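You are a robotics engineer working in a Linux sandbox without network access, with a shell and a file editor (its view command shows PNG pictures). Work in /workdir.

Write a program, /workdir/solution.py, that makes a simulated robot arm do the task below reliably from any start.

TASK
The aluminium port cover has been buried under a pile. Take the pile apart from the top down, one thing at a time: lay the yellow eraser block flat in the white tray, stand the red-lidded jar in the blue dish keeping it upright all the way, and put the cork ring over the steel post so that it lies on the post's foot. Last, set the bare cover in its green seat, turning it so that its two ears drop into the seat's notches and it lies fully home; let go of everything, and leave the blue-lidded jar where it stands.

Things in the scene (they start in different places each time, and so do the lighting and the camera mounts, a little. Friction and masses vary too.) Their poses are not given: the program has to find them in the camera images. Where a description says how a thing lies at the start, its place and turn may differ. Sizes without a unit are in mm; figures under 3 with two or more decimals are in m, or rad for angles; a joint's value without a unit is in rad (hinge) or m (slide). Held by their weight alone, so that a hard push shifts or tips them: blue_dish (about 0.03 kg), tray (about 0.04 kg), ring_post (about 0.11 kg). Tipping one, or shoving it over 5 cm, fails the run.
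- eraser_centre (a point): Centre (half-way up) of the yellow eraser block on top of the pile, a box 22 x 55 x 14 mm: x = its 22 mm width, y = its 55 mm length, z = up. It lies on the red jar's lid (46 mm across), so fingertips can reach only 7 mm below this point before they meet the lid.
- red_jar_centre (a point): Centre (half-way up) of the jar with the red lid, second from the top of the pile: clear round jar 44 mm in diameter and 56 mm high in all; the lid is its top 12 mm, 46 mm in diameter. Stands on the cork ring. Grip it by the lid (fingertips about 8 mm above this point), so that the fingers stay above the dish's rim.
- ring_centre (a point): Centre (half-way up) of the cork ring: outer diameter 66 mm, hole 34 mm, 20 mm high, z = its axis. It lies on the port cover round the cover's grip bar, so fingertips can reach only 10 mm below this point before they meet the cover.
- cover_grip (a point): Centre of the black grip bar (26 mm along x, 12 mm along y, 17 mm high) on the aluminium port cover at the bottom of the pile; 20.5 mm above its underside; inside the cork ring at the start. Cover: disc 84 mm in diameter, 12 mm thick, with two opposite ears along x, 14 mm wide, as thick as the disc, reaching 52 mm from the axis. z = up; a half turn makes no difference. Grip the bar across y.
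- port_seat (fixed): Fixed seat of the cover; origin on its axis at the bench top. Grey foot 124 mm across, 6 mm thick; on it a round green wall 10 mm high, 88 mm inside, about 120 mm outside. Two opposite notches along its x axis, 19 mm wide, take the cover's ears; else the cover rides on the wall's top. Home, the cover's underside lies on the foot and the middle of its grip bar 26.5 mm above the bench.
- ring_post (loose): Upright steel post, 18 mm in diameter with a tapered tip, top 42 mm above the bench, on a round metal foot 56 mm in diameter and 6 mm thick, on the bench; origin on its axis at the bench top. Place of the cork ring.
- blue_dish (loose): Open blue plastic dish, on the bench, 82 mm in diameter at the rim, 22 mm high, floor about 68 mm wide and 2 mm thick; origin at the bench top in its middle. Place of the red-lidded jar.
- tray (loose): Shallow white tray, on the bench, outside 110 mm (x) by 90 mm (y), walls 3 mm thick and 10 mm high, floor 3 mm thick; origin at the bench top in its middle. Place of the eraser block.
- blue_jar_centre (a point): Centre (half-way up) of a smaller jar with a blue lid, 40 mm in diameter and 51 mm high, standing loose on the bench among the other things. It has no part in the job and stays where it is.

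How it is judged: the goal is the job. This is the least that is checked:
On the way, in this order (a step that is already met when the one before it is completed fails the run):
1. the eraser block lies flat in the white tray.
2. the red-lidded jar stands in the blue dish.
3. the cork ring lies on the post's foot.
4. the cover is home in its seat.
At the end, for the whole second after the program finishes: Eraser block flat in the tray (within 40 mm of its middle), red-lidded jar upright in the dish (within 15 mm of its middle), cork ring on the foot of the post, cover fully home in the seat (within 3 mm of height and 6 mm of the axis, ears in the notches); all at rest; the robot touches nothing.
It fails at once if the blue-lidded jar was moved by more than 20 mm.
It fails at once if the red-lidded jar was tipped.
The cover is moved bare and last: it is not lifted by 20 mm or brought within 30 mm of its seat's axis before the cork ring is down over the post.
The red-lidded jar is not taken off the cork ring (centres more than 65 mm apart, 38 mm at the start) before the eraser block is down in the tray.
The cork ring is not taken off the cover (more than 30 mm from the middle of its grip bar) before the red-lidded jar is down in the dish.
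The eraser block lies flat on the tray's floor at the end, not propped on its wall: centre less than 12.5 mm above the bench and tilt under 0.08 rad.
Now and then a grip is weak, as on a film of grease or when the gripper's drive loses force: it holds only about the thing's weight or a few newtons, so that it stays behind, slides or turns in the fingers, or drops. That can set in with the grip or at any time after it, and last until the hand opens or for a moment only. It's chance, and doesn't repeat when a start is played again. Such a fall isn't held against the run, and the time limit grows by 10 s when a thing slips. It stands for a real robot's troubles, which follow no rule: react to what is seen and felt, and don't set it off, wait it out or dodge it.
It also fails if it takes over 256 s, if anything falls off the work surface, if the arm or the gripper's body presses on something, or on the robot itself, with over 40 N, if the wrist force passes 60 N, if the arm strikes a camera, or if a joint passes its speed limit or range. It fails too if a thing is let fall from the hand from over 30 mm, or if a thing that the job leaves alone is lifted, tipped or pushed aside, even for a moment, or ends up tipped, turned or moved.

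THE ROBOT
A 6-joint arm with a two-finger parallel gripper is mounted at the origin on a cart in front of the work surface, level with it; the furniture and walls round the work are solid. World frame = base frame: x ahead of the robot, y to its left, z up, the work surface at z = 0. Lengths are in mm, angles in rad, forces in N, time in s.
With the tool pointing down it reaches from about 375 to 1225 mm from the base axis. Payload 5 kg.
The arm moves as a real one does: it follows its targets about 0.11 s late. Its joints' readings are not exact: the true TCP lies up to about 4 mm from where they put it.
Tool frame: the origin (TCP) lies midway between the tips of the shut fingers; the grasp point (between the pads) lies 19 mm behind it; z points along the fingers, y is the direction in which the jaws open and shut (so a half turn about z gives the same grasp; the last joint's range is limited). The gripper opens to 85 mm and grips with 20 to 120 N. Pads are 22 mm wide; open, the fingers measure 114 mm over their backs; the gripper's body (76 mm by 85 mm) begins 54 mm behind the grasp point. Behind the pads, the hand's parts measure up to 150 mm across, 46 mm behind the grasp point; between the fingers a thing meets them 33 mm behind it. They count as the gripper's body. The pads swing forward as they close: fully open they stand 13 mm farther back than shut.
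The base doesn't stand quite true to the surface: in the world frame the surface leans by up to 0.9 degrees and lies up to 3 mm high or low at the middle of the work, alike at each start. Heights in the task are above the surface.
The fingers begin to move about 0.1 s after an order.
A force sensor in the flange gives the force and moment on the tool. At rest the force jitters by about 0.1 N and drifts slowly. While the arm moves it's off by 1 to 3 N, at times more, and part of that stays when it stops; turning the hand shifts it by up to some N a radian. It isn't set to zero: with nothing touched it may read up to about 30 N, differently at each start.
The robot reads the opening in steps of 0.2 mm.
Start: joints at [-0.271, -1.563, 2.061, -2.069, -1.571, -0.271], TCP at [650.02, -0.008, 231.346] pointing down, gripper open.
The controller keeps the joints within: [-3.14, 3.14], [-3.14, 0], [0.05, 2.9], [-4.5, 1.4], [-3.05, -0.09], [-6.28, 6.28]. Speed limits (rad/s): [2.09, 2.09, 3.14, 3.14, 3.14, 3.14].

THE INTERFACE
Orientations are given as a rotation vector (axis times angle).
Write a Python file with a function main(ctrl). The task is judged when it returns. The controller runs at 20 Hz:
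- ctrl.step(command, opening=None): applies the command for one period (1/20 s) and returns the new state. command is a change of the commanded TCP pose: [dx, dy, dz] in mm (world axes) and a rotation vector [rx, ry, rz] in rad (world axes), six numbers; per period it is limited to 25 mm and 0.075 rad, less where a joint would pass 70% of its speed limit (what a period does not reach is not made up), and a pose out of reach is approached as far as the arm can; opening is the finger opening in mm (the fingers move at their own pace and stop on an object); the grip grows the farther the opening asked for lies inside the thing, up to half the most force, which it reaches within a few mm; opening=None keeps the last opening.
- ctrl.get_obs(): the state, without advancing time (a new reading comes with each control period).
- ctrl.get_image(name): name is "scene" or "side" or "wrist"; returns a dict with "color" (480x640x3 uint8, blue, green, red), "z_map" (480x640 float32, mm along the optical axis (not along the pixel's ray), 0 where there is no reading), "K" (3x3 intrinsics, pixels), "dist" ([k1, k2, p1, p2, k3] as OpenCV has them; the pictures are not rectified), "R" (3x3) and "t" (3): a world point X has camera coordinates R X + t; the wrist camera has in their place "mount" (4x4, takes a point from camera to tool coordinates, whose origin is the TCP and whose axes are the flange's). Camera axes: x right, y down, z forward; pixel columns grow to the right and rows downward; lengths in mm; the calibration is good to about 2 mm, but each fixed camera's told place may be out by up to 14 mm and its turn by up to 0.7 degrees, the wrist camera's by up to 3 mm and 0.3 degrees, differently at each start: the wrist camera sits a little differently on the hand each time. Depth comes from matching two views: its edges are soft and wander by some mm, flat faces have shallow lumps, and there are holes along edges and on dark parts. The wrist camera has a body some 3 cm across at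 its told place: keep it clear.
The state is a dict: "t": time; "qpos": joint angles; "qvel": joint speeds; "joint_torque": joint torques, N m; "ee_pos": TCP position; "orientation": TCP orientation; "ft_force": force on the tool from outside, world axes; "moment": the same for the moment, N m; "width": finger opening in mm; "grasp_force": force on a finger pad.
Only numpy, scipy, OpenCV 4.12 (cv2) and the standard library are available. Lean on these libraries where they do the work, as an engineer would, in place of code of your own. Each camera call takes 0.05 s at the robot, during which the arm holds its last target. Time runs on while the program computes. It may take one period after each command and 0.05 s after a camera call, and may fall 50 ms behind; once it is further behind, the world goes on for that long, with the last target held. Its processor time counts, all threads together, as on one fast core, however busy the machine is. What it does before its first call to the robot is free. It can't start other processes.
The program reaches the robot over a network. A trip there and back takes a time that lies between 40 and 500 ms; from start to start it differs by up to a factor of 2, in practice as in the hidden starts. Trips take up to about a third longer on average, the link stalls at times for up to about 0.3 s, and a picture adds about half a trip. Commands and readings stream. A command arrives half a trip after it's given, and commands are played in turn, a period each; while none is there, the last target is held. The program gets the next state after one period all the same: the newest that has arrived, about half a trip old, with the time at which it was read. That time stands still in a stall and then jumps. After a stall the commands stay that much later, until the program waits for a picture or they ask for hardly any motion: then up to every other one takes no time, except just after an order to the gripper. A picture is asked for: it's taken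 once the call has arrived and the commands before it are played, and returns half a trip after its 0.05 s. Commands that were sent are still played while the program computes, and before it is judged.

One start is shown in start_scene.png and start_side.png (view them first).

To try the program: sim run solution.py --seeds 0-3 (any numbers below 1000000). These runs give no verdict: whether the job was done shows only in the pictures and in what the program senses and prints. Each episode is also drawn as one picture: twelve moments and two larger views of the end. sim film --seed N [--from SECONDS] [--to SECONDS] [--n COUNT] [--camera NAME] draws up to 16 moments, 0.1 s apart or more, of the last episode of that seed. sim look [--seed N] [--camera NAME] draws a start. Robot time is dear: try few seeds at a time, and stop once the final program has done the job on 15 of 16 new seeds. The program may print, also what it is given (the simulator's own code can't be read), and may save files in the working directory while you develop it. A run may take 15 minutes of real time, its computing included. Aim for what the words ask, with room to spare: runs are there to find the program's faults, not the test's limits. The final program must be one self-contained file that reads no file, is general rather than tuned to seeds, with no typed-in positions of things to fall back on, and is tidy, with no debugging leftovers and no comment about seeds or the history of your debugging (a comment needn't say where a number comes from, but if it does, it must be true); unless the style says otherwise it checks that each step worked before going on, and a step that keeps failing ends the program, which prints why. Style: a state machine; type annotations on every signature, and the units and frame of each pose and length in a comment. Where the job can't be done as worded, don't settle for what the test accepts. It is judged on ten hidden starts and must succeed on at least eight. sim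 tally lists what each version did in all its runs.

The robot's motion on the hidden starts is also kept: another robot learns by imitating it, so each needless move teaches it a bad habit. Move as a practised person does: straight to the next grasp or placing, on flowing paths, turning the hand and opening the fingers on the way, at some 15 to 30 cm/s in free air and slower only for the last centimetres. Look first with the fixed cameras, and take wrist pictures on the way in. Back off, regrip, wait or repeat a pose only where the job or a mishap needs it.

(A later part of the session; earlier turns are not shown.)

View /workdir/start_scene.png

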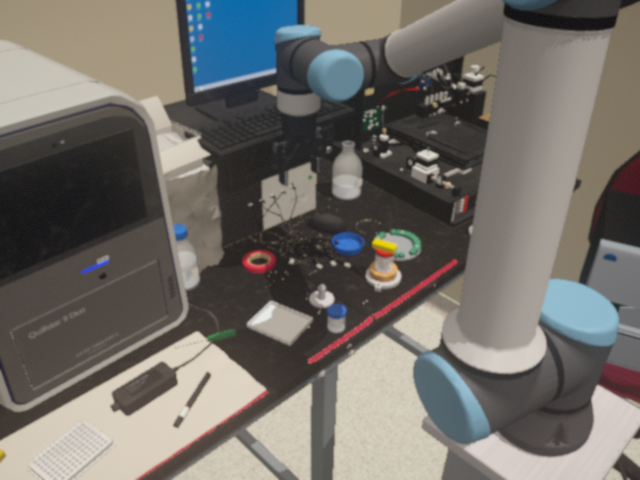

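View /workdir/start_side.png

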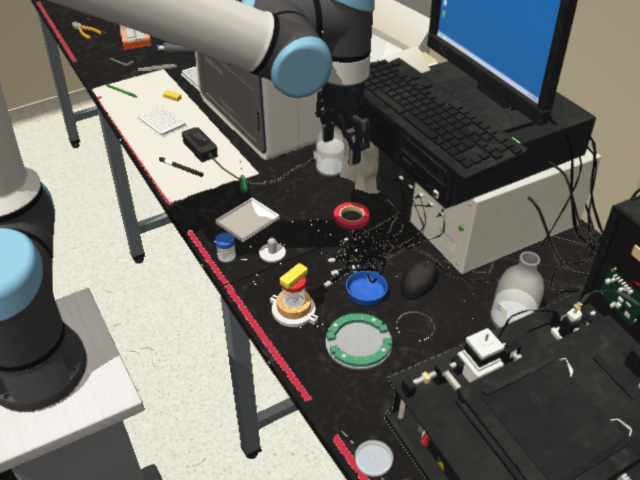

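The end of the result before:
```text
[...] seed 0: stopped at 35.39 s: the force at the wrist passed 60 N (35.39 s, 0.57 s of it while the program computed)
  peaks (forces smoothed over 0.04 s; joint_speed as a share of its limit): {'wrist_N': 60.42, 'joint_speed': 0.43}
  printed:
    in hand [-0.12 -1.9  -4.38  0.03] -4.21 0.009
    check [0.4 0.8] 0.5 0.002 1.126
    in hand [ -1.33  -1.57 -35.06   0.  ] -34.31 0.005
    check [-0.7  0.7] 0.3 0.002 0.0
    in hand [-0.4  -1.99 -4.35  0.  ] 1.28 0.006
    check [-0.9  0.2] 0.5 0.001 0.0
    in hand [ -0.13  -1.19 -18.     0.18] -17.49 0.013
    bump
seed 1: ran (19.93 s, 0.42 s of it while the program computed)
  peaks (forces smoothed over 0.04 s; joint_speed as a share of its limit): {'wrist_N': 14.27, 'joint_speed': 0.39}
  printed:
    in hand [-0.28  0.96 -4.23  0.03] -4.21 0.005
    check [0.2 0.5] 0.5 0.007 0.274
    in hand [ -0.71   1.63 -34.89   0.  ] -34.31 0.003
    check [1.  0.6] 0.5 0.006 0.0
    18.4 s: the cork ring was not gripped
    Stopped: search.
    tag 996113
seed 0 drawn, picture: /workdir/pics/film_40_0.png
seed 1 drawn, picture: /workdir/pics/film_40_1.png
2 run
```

```bash
cd /workdir; cat > show.py <<'E'
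import sys,pickle,cv2,numpy as np
log,ims,dbg=pickle.load(open(f'd/r_{sys.argv[1]}.pkl','rb'))
out=[]
for i,(n,im,o,k) in enumerate(ims):
    if n!='wrist' and i<2: continue
    c=im['color'].copy();y=15
    last={}
    for d in dbg:
        if d[0]==i: last[d[1]]=d
    for _,name,xy,b,yaw,tilt,e,r in last.values():
        for p,q in zip(e,r): cv2.circle(c,tuple(np.rint(p).astype(int)),1,(255,0,255) if abs(q)<.7 else (0,0,255),-1)
        cv2.putText(c,'%s %.1f %.1f b%.1f y%.3f t%.3f n%d r%.2f'%(name,*xy,b,yaw,tilt,len(e),np.median(abs(r))),(5,y),0,.5,(0,255,255),1);y+=16
    cv2.putText(c,'%d t=%.1f'%(i,o.get('t',0)),(5,470),0,.6,(0,255,255),1)
    out.append(c)
if len(sys.argv)>2: out=[out[int(j)-2] for j in sys.argv[2:]]
while len(out)%3: out.append(out[0]*0)
cv2.imwrite('o.png',np.vstack([np.hstack(out[i:i+3]) for i in range(0,len(out),3)]))
E
cat > lg.py <<'E'
import sys,pickle,numpy as np
log,ims,dbg=pickle.load(open(f'd/r_{sys.argv[1]}.pkl','rb'))
for c,op,o in log:
    if float(sys.argv[2])<=o['t']<=float(sys.argv[3]): print('%.2f'%o['t'],np.round(c[:3],1),op,o['ee_pos'].round(1),'w %.1f g %.1f'%(o['width'],o['grasp_force']),o['ft_force'].round(1))
E
python3 show.py 996113; python3 lg.py 996113 16.3 19; python3 lg.py 996113 3.8 4.9
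```

View /workdir/o.png

View /workdir/pics/film_40_0.png

```text
16.39 [-0.1 -0.  -0.2] 85 [ 611.1 -145.6   80.2] w 85.0 g 0.0 [  2.6 -10.2  -5.2]
16.44 [-0.5 -0.2 -1.7] 85 [ 611.1 -145.6   80.2] w 85.0 g 0.0 [  2.8 -10.3  -5.3]
16.48 [-0.9 -0.4 -4.2] 85 [ 611.1 -145.6   80.2] w 85.0 g 0.0 [  2.7 -10.3  -5.2]
16.52 [-0.9 -0.4 -6.9] 85 [ 611.1 -145.6   80.2] w 85.0 g 0.0 [  2.7 -10.3  -5.4]
16.57 [-0.5 -0.2 -8.8] 85 [ 611.1 -145.6   80.2] w 85.0 g 0.0 [  2.9 -10.3  -5.1]
16.62 [-0.1 -0.  -9.4] 85 [ 611.1 -145.6   80.2] w 85.0 g 0.0 [  2.7 -10.3  -5.2]
16.68 [ 0.   0.  -9.4] 85 [ 611.1 -145.6   80.2] w 85.0 g 0.0 [  2.6 -10.3  -5.3]
16.74 [ 0.   0.  -8.8] 85 [ 611.1 -145.6   80.2] w 85.0 g 0.0 [  2.9 -10.1  -5. ]
16.79 [ 0.   0.  -6.9] 85 [ 611.  -145.7   79.9] w 85.0 g 0.0 [  2.8 -10.3  -4.7]
16.84 [ 0.   0.  -4.5] 85 [ 610.8 -145.9   78.6] w 85.0 g 0.0 [ 3.5 -9.6 -4.5]
16.88 [ 0.   0.  -2.5] 85 [ 610.4 -146.2   76.1] w 85.0 g 0.0 [  3.5 -10.2  -3.6]
16.93 [ 0.   0.  -1.5] 85 [ 609.7 -146.5   71. ] w 85.0 g 0.0 [ 3.5 -9.8 -2.9]
16.98 [ 0.   0.  -1.6] 85 [ 609.  -146.7   64.3] w 85.0 g 0.0 [  2.2 -10.4  -3. ]
17.03 [ 0.   0.  -1.6] 85 [ 608.7 -146.9   56.5] w 85.0 g 0.0 [ 3.8 -9.8 -4.1]
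17.08 [ 0.   0.  -1.3] 85 [ 608.5 -146.9   47.9] w 85.0 g 0.0 [  3.  -10.5  -5.6]
17.16 [ 0.   0.  -0.8] 85 [ 608.2 -146.9   34.9] w 85.0 g 0.0 [ 3.8 -9.3 -5.4]
17.21 [ 0.   0.  -0.3] 85 [ 608.1 -146.8   27.7] w 85.0 g 0.0 [ 2.8 -9.2 -6.9]
17.22 [ 0.  0. -0.] 85 [ 608.1 -146.8   26.7] w 85.0 g 0.0 [ 3.1 -9.9 -6.8]
17.27 [0. 0. 0.] 60.0 [ 607.9 -146.8   21.6] w 85.0 g 0.0 [  3.  -10.9  -6.4]
17.32 [0. 0. 0.] 60.0 [ 607.9 -146.7   18.3] w 85.0 g 0.0 [  3.7 -10.2  -6.5]
17.40 [0. 0. 0.] 60.0 [ 608.  -146.8   14.9] w 85.0 g 0.0 [  3.2 -10.5  -5.3]
17.45 [0. 0. 0.] 60.0 [ 608.  -146.8   13.3] w 85.0 g 0.0 [ 3.2 -9.7 -4.6]
17.47 [0. 0. 0.] 60.0 [ 608.1 -146.8   12.8] w 85.0 g 0.0 [ 3.7 -9.9 -4.9]
17.52 [0. 0. 0.] 60.0 [ 608.1 -146.8   11.5] w 85.0 g 0.0 [  3.5 -10.2  -5.3]
17.57 [0. 0. 0.] 60.0 [ 608.1 -146.8   10.7] w 85.0 g 0.0 [ 3.  -9.9 -5.2]
17.64 [0. 0. 0.] 60.0 [ 608.1 -146.8   10.1] w 85.0 g 0.0 [ 3.1 -9.8 -5.3]
17.69 [0. 0. 0.] 60.0 [ 608.1 -146.8   10. ] w 83.7 g 0.0 [ 3.2 -9.6 -5.5]
17.76 [0. 0. 0.] 60.0 [ 608.1 -146.8    9.9] w 75.0 g 0.0 [ 3.1 -9.6 -5.1]
17.81 [0. 0. 0.] 60.0 [ 608.1 -146.9    9.9] w 68.2 g 0.0 [ 3.1 -9.6 -4.9]
17.84 [0. 0. 0.] 60.0 [ 608.1 -146.9    9.9] w 63.5 g 32.2 [-8.  -4.  41.2]
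17.89 [0. 0. 0.] 60.0 [ 608.6 -147.1   10.4] w 62.4 g 62.5 [ 0.7 -8.5  7. ]
17.94 [0. 0. 0.] 60.0 [ 608.6 -147.1   10.5] w 62.4 g 62.0 [ 0.4 -8.2  8. ]
18.00 [0. 0. 0.] 60.0 [ 608.6 -147.1   10.5] w 62.4 g 62.0 [ 0.5 -8.1  7.8]
18.05 [0. 0. 0.] 60.0 [ 608.6 -147.1   10.5] w 62.4 g 62.0 [ 0.5 -8.3  7.7]
18.09 [0. 0. 0.] 60.0 [ 608.6 -147.1   10.5] w 62.4 g 62.0 [ 0.6 -8.5  7.7]
18.14 [0. 0. 0.] 60.0 [ 608.6 -147.1   10.5] w 62.4 g 62.0 [ 0.5 -8.4  7.4]
18.20 [0. 0. 0.] 60.0 [ 608.6 -147.1   10.5] w 62.4 g 62.0 [ 0.5 -8.3  7.6]
18.25 [0. 0. 0.] 60.0 [ 608.6 -147.1   10.5] w 62.4 g 62.1 [ 0.7 -8.4  7.6]
18.30 [0. 0. 0.] 60.0 [ 608.6 -147.1   10.5] w 62.4 g 62.1 [ 0.5 -8.3  7.5]
18.36 [0. 0. 0.] 60.0 [ 608.6 -147.1   10.5] w 62.4 g 62.1 [ 0.4 -8.2  7.5]
3.81 [0. 0. 0.] 16.0 [ 611.  -145.6   92.7] w 46.0 g 0.0 [  1.7 -11.1  -5.6]
3.86 [0. 0. 0.] 16.0 [ 611.  -145.6   91.7] w 46.0 g 0.0 [  1.8 -11.2  -5.5]
3.90 [0. 0. 0.] 16.0 [ 611.  -145.6   91.2] w 46.0 g 0.0 [  1.5 -11.3  -5. ]
3.90 [0. 0. 0.] 16.0 [ 611.  -145.6   91.2] w 46.0 g 0.0 [  1.5 -11.3  -5. ]
3.94 [0. 0. 0.] 16.0 [ 611.  -145.6   90.9] w 46.0 g 0.0 [  2.  -11.4  -5.1]
3.99 [0. 0. 0.] 16.0 [ 611.  -145.6   90.8] w 45.5 g 0.0 [  1.8 -11.4  -4.8]
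4.03 [0. 0. 0.] 16.0 [ 611.  -145.6   90.8] w 41.3 g 0.0 [  1.6 -11.6  -4.9]
4.06 [0. 0. 0.] 16.0 [ 611.  -145.6   90.7] w 36.4 g 0.0 [  2.  -11.2  -4.9]
4.11 [0. 0. 0.] 16.0 [ 611.1 -145.6   90.7] w 29.1 g 0.0 [  2.2 -11.2  -5. ]
4.24 [0. 0. 0.] 16.0 [ 611.2 -145.7   90.9] w 19.8 g 58.5 [  1.1 -11.7  -1.5]
4.30 [0. 0. 0.] 16.0 [ 611.2 -145.7   91. ] w 19.8 g 58.5 [  0.9 -11.8  -1.7]
4.35 [0.  0.  0.4] None [ 611.2 -145.7   90.9] w 19.8 g 58.5 [  0.9 -11.6  -1.6]
4.41 [0. 0. 3.] None [ 611.2 -145.7   91. ] w 19.8 g 58.6 [  1.  -11.9  -1.5]
4.46 [-0.1 -0.1  5.6] None [ 611.2 -145.7   90.9] w 19.8 g 58.6 [  1.  -11.9  -1.6]
4.51 [-0.6 -1.2  5.6] None [ 611.2 -145.7   91. ] w 19.8 g 58.6 [  1.1 -11.8  -1.8]
4.53 [-1.6 -3.2  3. ] None [ 611.2 -145.7   90.9] w 19.8 g 58.6 [  1.  -11.7  -1.8]
4.58 [-2.9 -5.7  0.4] None [ 611.2 -145.7   91. ] w 19.8 g 58.6 [  1.1 -11.7  -1.7]
4.63 [-4.1 -8.2  0. ] None [ 611.2 -145.7   91. ] w 19.8 g 58.6 [  1.2 -11.6  -1.9]
4.70 [ -5.1 -10.2   0. ] None [ 611.1 -145.7   91.1] w 19.8 g 58.7 [  1.9 -11.7  -6.1]
4.75 [ -5.7 -11.4   0. ] None [ 610.9 -145.5   92.2] w 19.8 g 58.7 [  2.3 -11.2  -6.4]
4.80 [ -5.8 -11.6   0. ] None [ 610.7 -145.6   95.2] w 19.8 g 58.7 [  2.5 -10.9  -6.3]
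4.85 [ -5.8 -11.6   0. ] None [ 610.5 -146.1   99.7] w 19.8 g 58.7 [  3.  -11.   -5.2]
4.90 [ -5.8 -11.6   0. ] None [ 609.9 -148.   104. ] w 19.8 g 58.7 [ 2.4 -9.9 -4.7]
```

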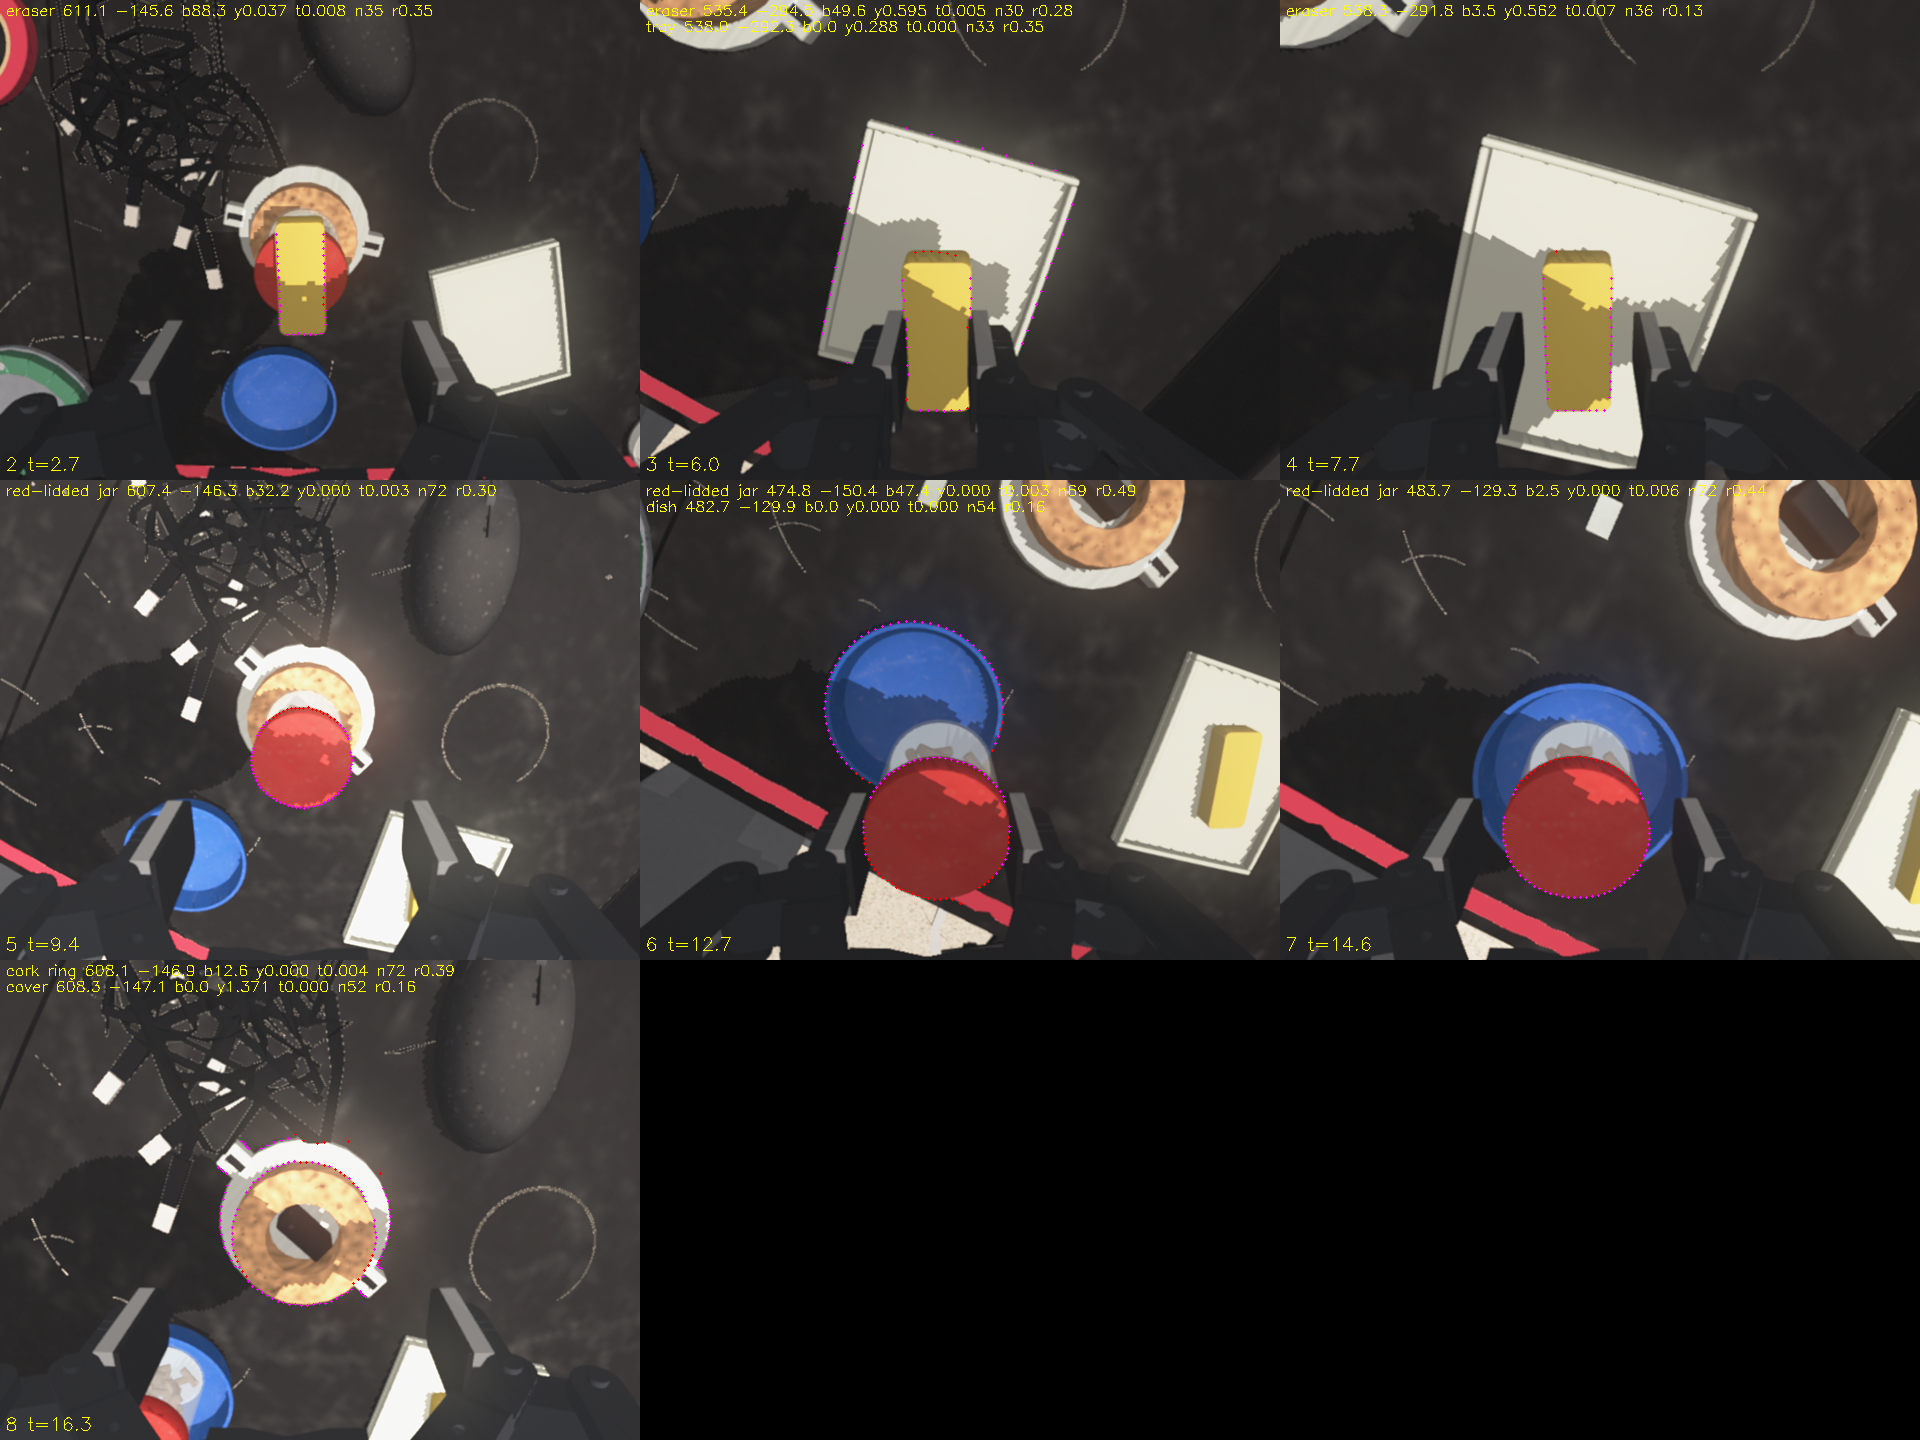

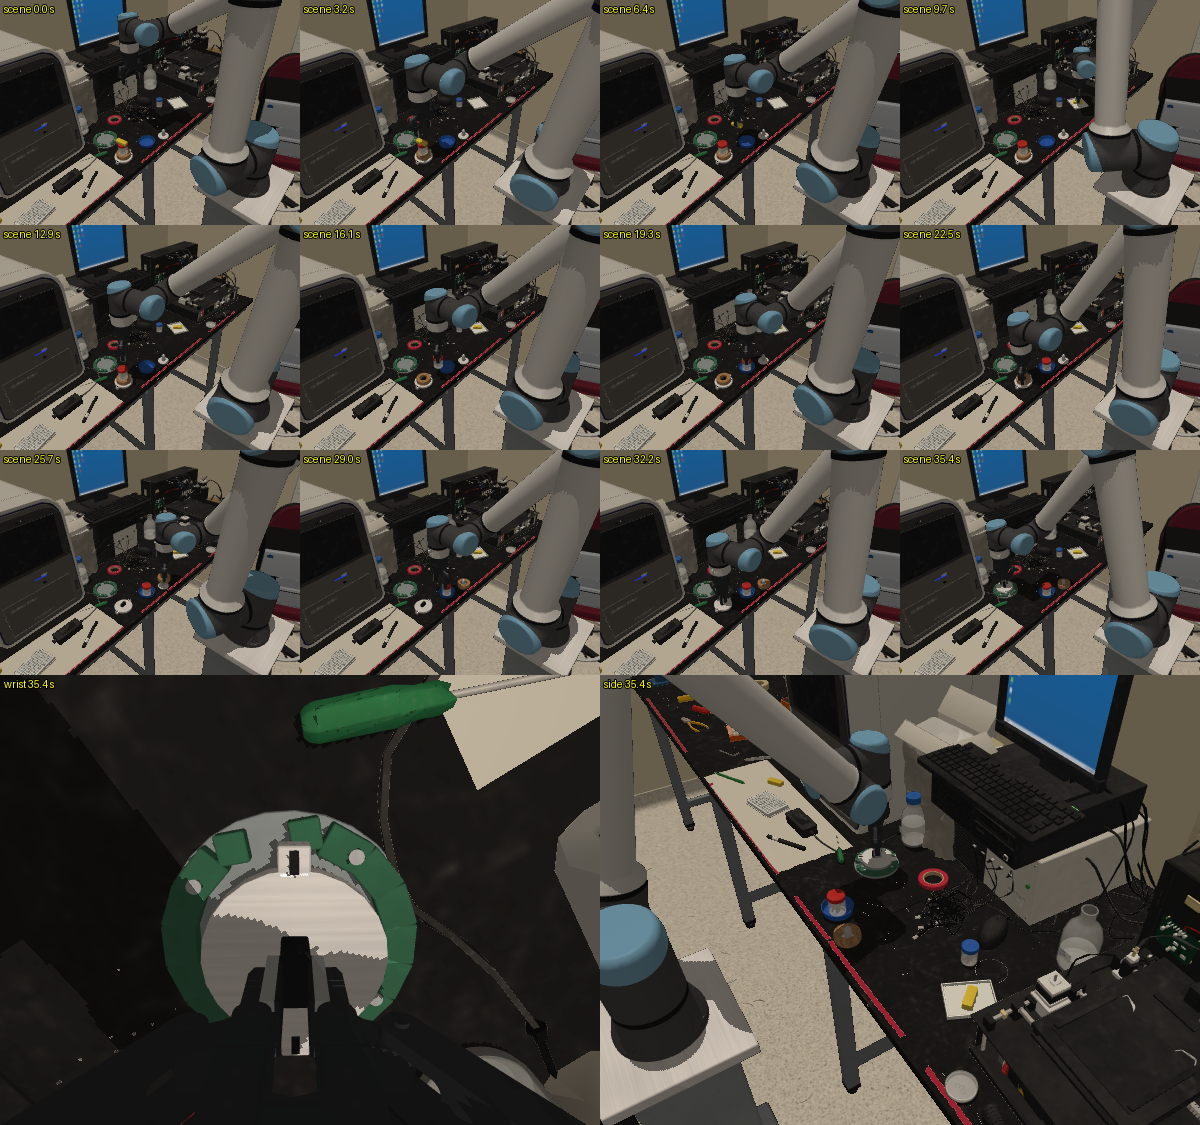

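```bash
cd /workdir; cat > p_exp.py <<'E'

def grip(self, width):
    self.hold(0.8, width+2); f0=self.state['ft_force'].copy()
    for s in ([-1,0,.5,1,1.5,2,3,4] if width!=12 else [-1,0,.5,1,1.5,2]):
        self.hold(0.6, width-s); print(width,s,'w %.1f g %.1f'%(self.state['width'],self.state['grasp_force']),(self.state['ft_force']-f0).round(1))
    if width==12:
        for k in range(8):
            self.step(-UP*.5); self.hold(.5); f=self.state['ft_force']-f0; print(k,self.state['ee_pos'][2].round(2),f.round(1),self.state['grasp_force'])
            if f[2]>35: break
        self.step(UP*2)
    return True
Arm.grip=grip
_sd=Job.set_down
def sd(self):
    if self.index==3: raise Failure('end')
    return _sd(self)
Job.set_down=sd
E
cat p_vision.py p_rest.py p_exp.py p_dbg.py > dev.py; sim run dev.py --seeds 0-0
```

```text
seed 0: ran (55.11 s, 0.65 s of it while the program computed)
  peaks (forces smoothed over 0.04 s; joint_speed as a share of its limit): {'wrist_N': 45.11, 'joint_speed': 0.43}
  printed:
    22 -1 w 23.1 g 0.1 [0.3 0.1 0.5]
    22 0 w 22.0 g 0.1 [0.3 0.2 0.3]
    22 0.5 w 21.8 g 8.4 [-0.1  0.3  0.9]
    22 1 w 21.3 g 16.4 [0.  0.3 1.8]
    22 1.5 w 21.3 g 16.7 [0.2 0.5 1.6]
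    22 2 w 20.6 g 33.3 [-0.5  0.3  2.9]
    22 3 w 20.0 g 49.7 [-0.8  0.3  4.3]
    22 4 w 19.8 g 58.5 [-0.9  0.2  5.1]
    in hand [-0.23 -1.87 -4.41  0.03] -4.21 0.007
    check [-0.5  0.2] 0.5 0.002 1.126
    46 -1 w 47.1 g 0.2 [-0.2  0.5  0.5]
    46 0 w 46.0 g 0.2 [-0.2  0.5  0.3]
    46 0.5 w 45.7 g 6.6 [-0.6  0.4  1.3]
    46 1 w 45.7 g 6.6 [-0.8  0.7  1.4]
    46 1.5 w 45.1 g 24.0 [-1.6  0.7  3.7]
    46 2 w 44.6 g 33.5 [-2.   0.6  5.3]
    46 3 w 44.4 g 45.4 [-3.1  0.8  9.9]
    46 4 w 44.0 g 53.5 [-2.2  0.6  6.8]
    in hand [ -1.36  -1.59 -35.12   0.  ] -34.31 0.002
    check [-0.4  0.2] 0.3 0.004 0.0
    66 -1 w 67.0 g 1.5 [-0.8 -0.4  2. ]
    66 0 w 66.2 g 8.1 [-1.7 -0.7  6.9]
    66 0.5 w 65.7 g 12.6 [-2.1 -0.7  8.8]
    66 1 w 65.3 g 17.9 [-2.6 -0.9 10.9]
    66 1.5 w 65.0 g 23.3 [-3.1 -0.9 13.2]
    66 2 w 64.6 g 29.3 [-3.5 -0.8 15.3]
    66 3 w 63.9 g 44.6 [-4.2 -1.2 18.9]
    66 4 w 63.0 g 58.8 [-4.8 -1.1 23.6]
    in hand [ 0.92 -1.84 -0.48  0.  ] 1.28 0.005
    check [-0.7 -0.1] 0.5 0.001 0.0
    12 -1 w 13.1 g 0.0 [ 0.5  0.3 -0. ]
    12 0 w 12.0 g 1.1 [0.7 0.2 0.1]
    12 0.5 w 11.8 g 9.6 [0.1 0.2 1.1]
    12 1 w 11.3 g 18.8 [0.1 0.3 2. ]
    12 1.5 w 11.1 g 28.1 [0.  0.4 2.9]
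    12 2 w 10.9 g 37.4 [-0.3  0.3  3.7]
    0 19.37 [-2.2 -0.1 12.5] 38.50171208381653
    1 19.26 [-4.4 -0.4 23.9] 39.9132639169693
    2 19.16 [-6.5 -0.7 33.8] 41.12488567829132
    3 19.08 [-8.3 -0.7 42.4] 42.20444977283478
    in hand [  0.16  -1.22 -17.92   0.18] -17.49 0.014
    Stopped: end.
    tag 562186
seed 0 drawn, picture: /workdir/pics/film_41_0.png
1 run
```

```bash
cd /workdir; python3 show.py 562186 8 9 10 11 12 2; python3 - <<'E'
import pickle,cv2,numpy as np
log,ims,dbg=pickle.load(open('d/r_996113.pkl','rb'))
for i,x in [(2,300),(3,298)]:
    h=cv2.cvtColor(ims[i][1]['color'],cv2.COLOR_BGR2HSV)
    y=208 if i==2 else 246
    print(h[y:y+24:2,x].tolist())
E
```

View /workdir/o.png

```text
[[14, 90, 192], [17, 48, 200], [18, 38, 202], [21, 26, 199], [20, 98, 146], [21, 142, 149], [22, 145, 162], [21, 150, 201], [26, 139, 243], [25, 141, 241], [25, 141, 241], [25, 141, 241]]
[[25, 31, 150], [25, 30, 155], [21, 84, 136], [21, 128, 132], [22, 128, 131], [21, 129, 132], [21, 133, 134], [22, 133, 136], [22, 145, 183], [25, 141, 239], [25, 141, 239], [25, 142, 239]]
```

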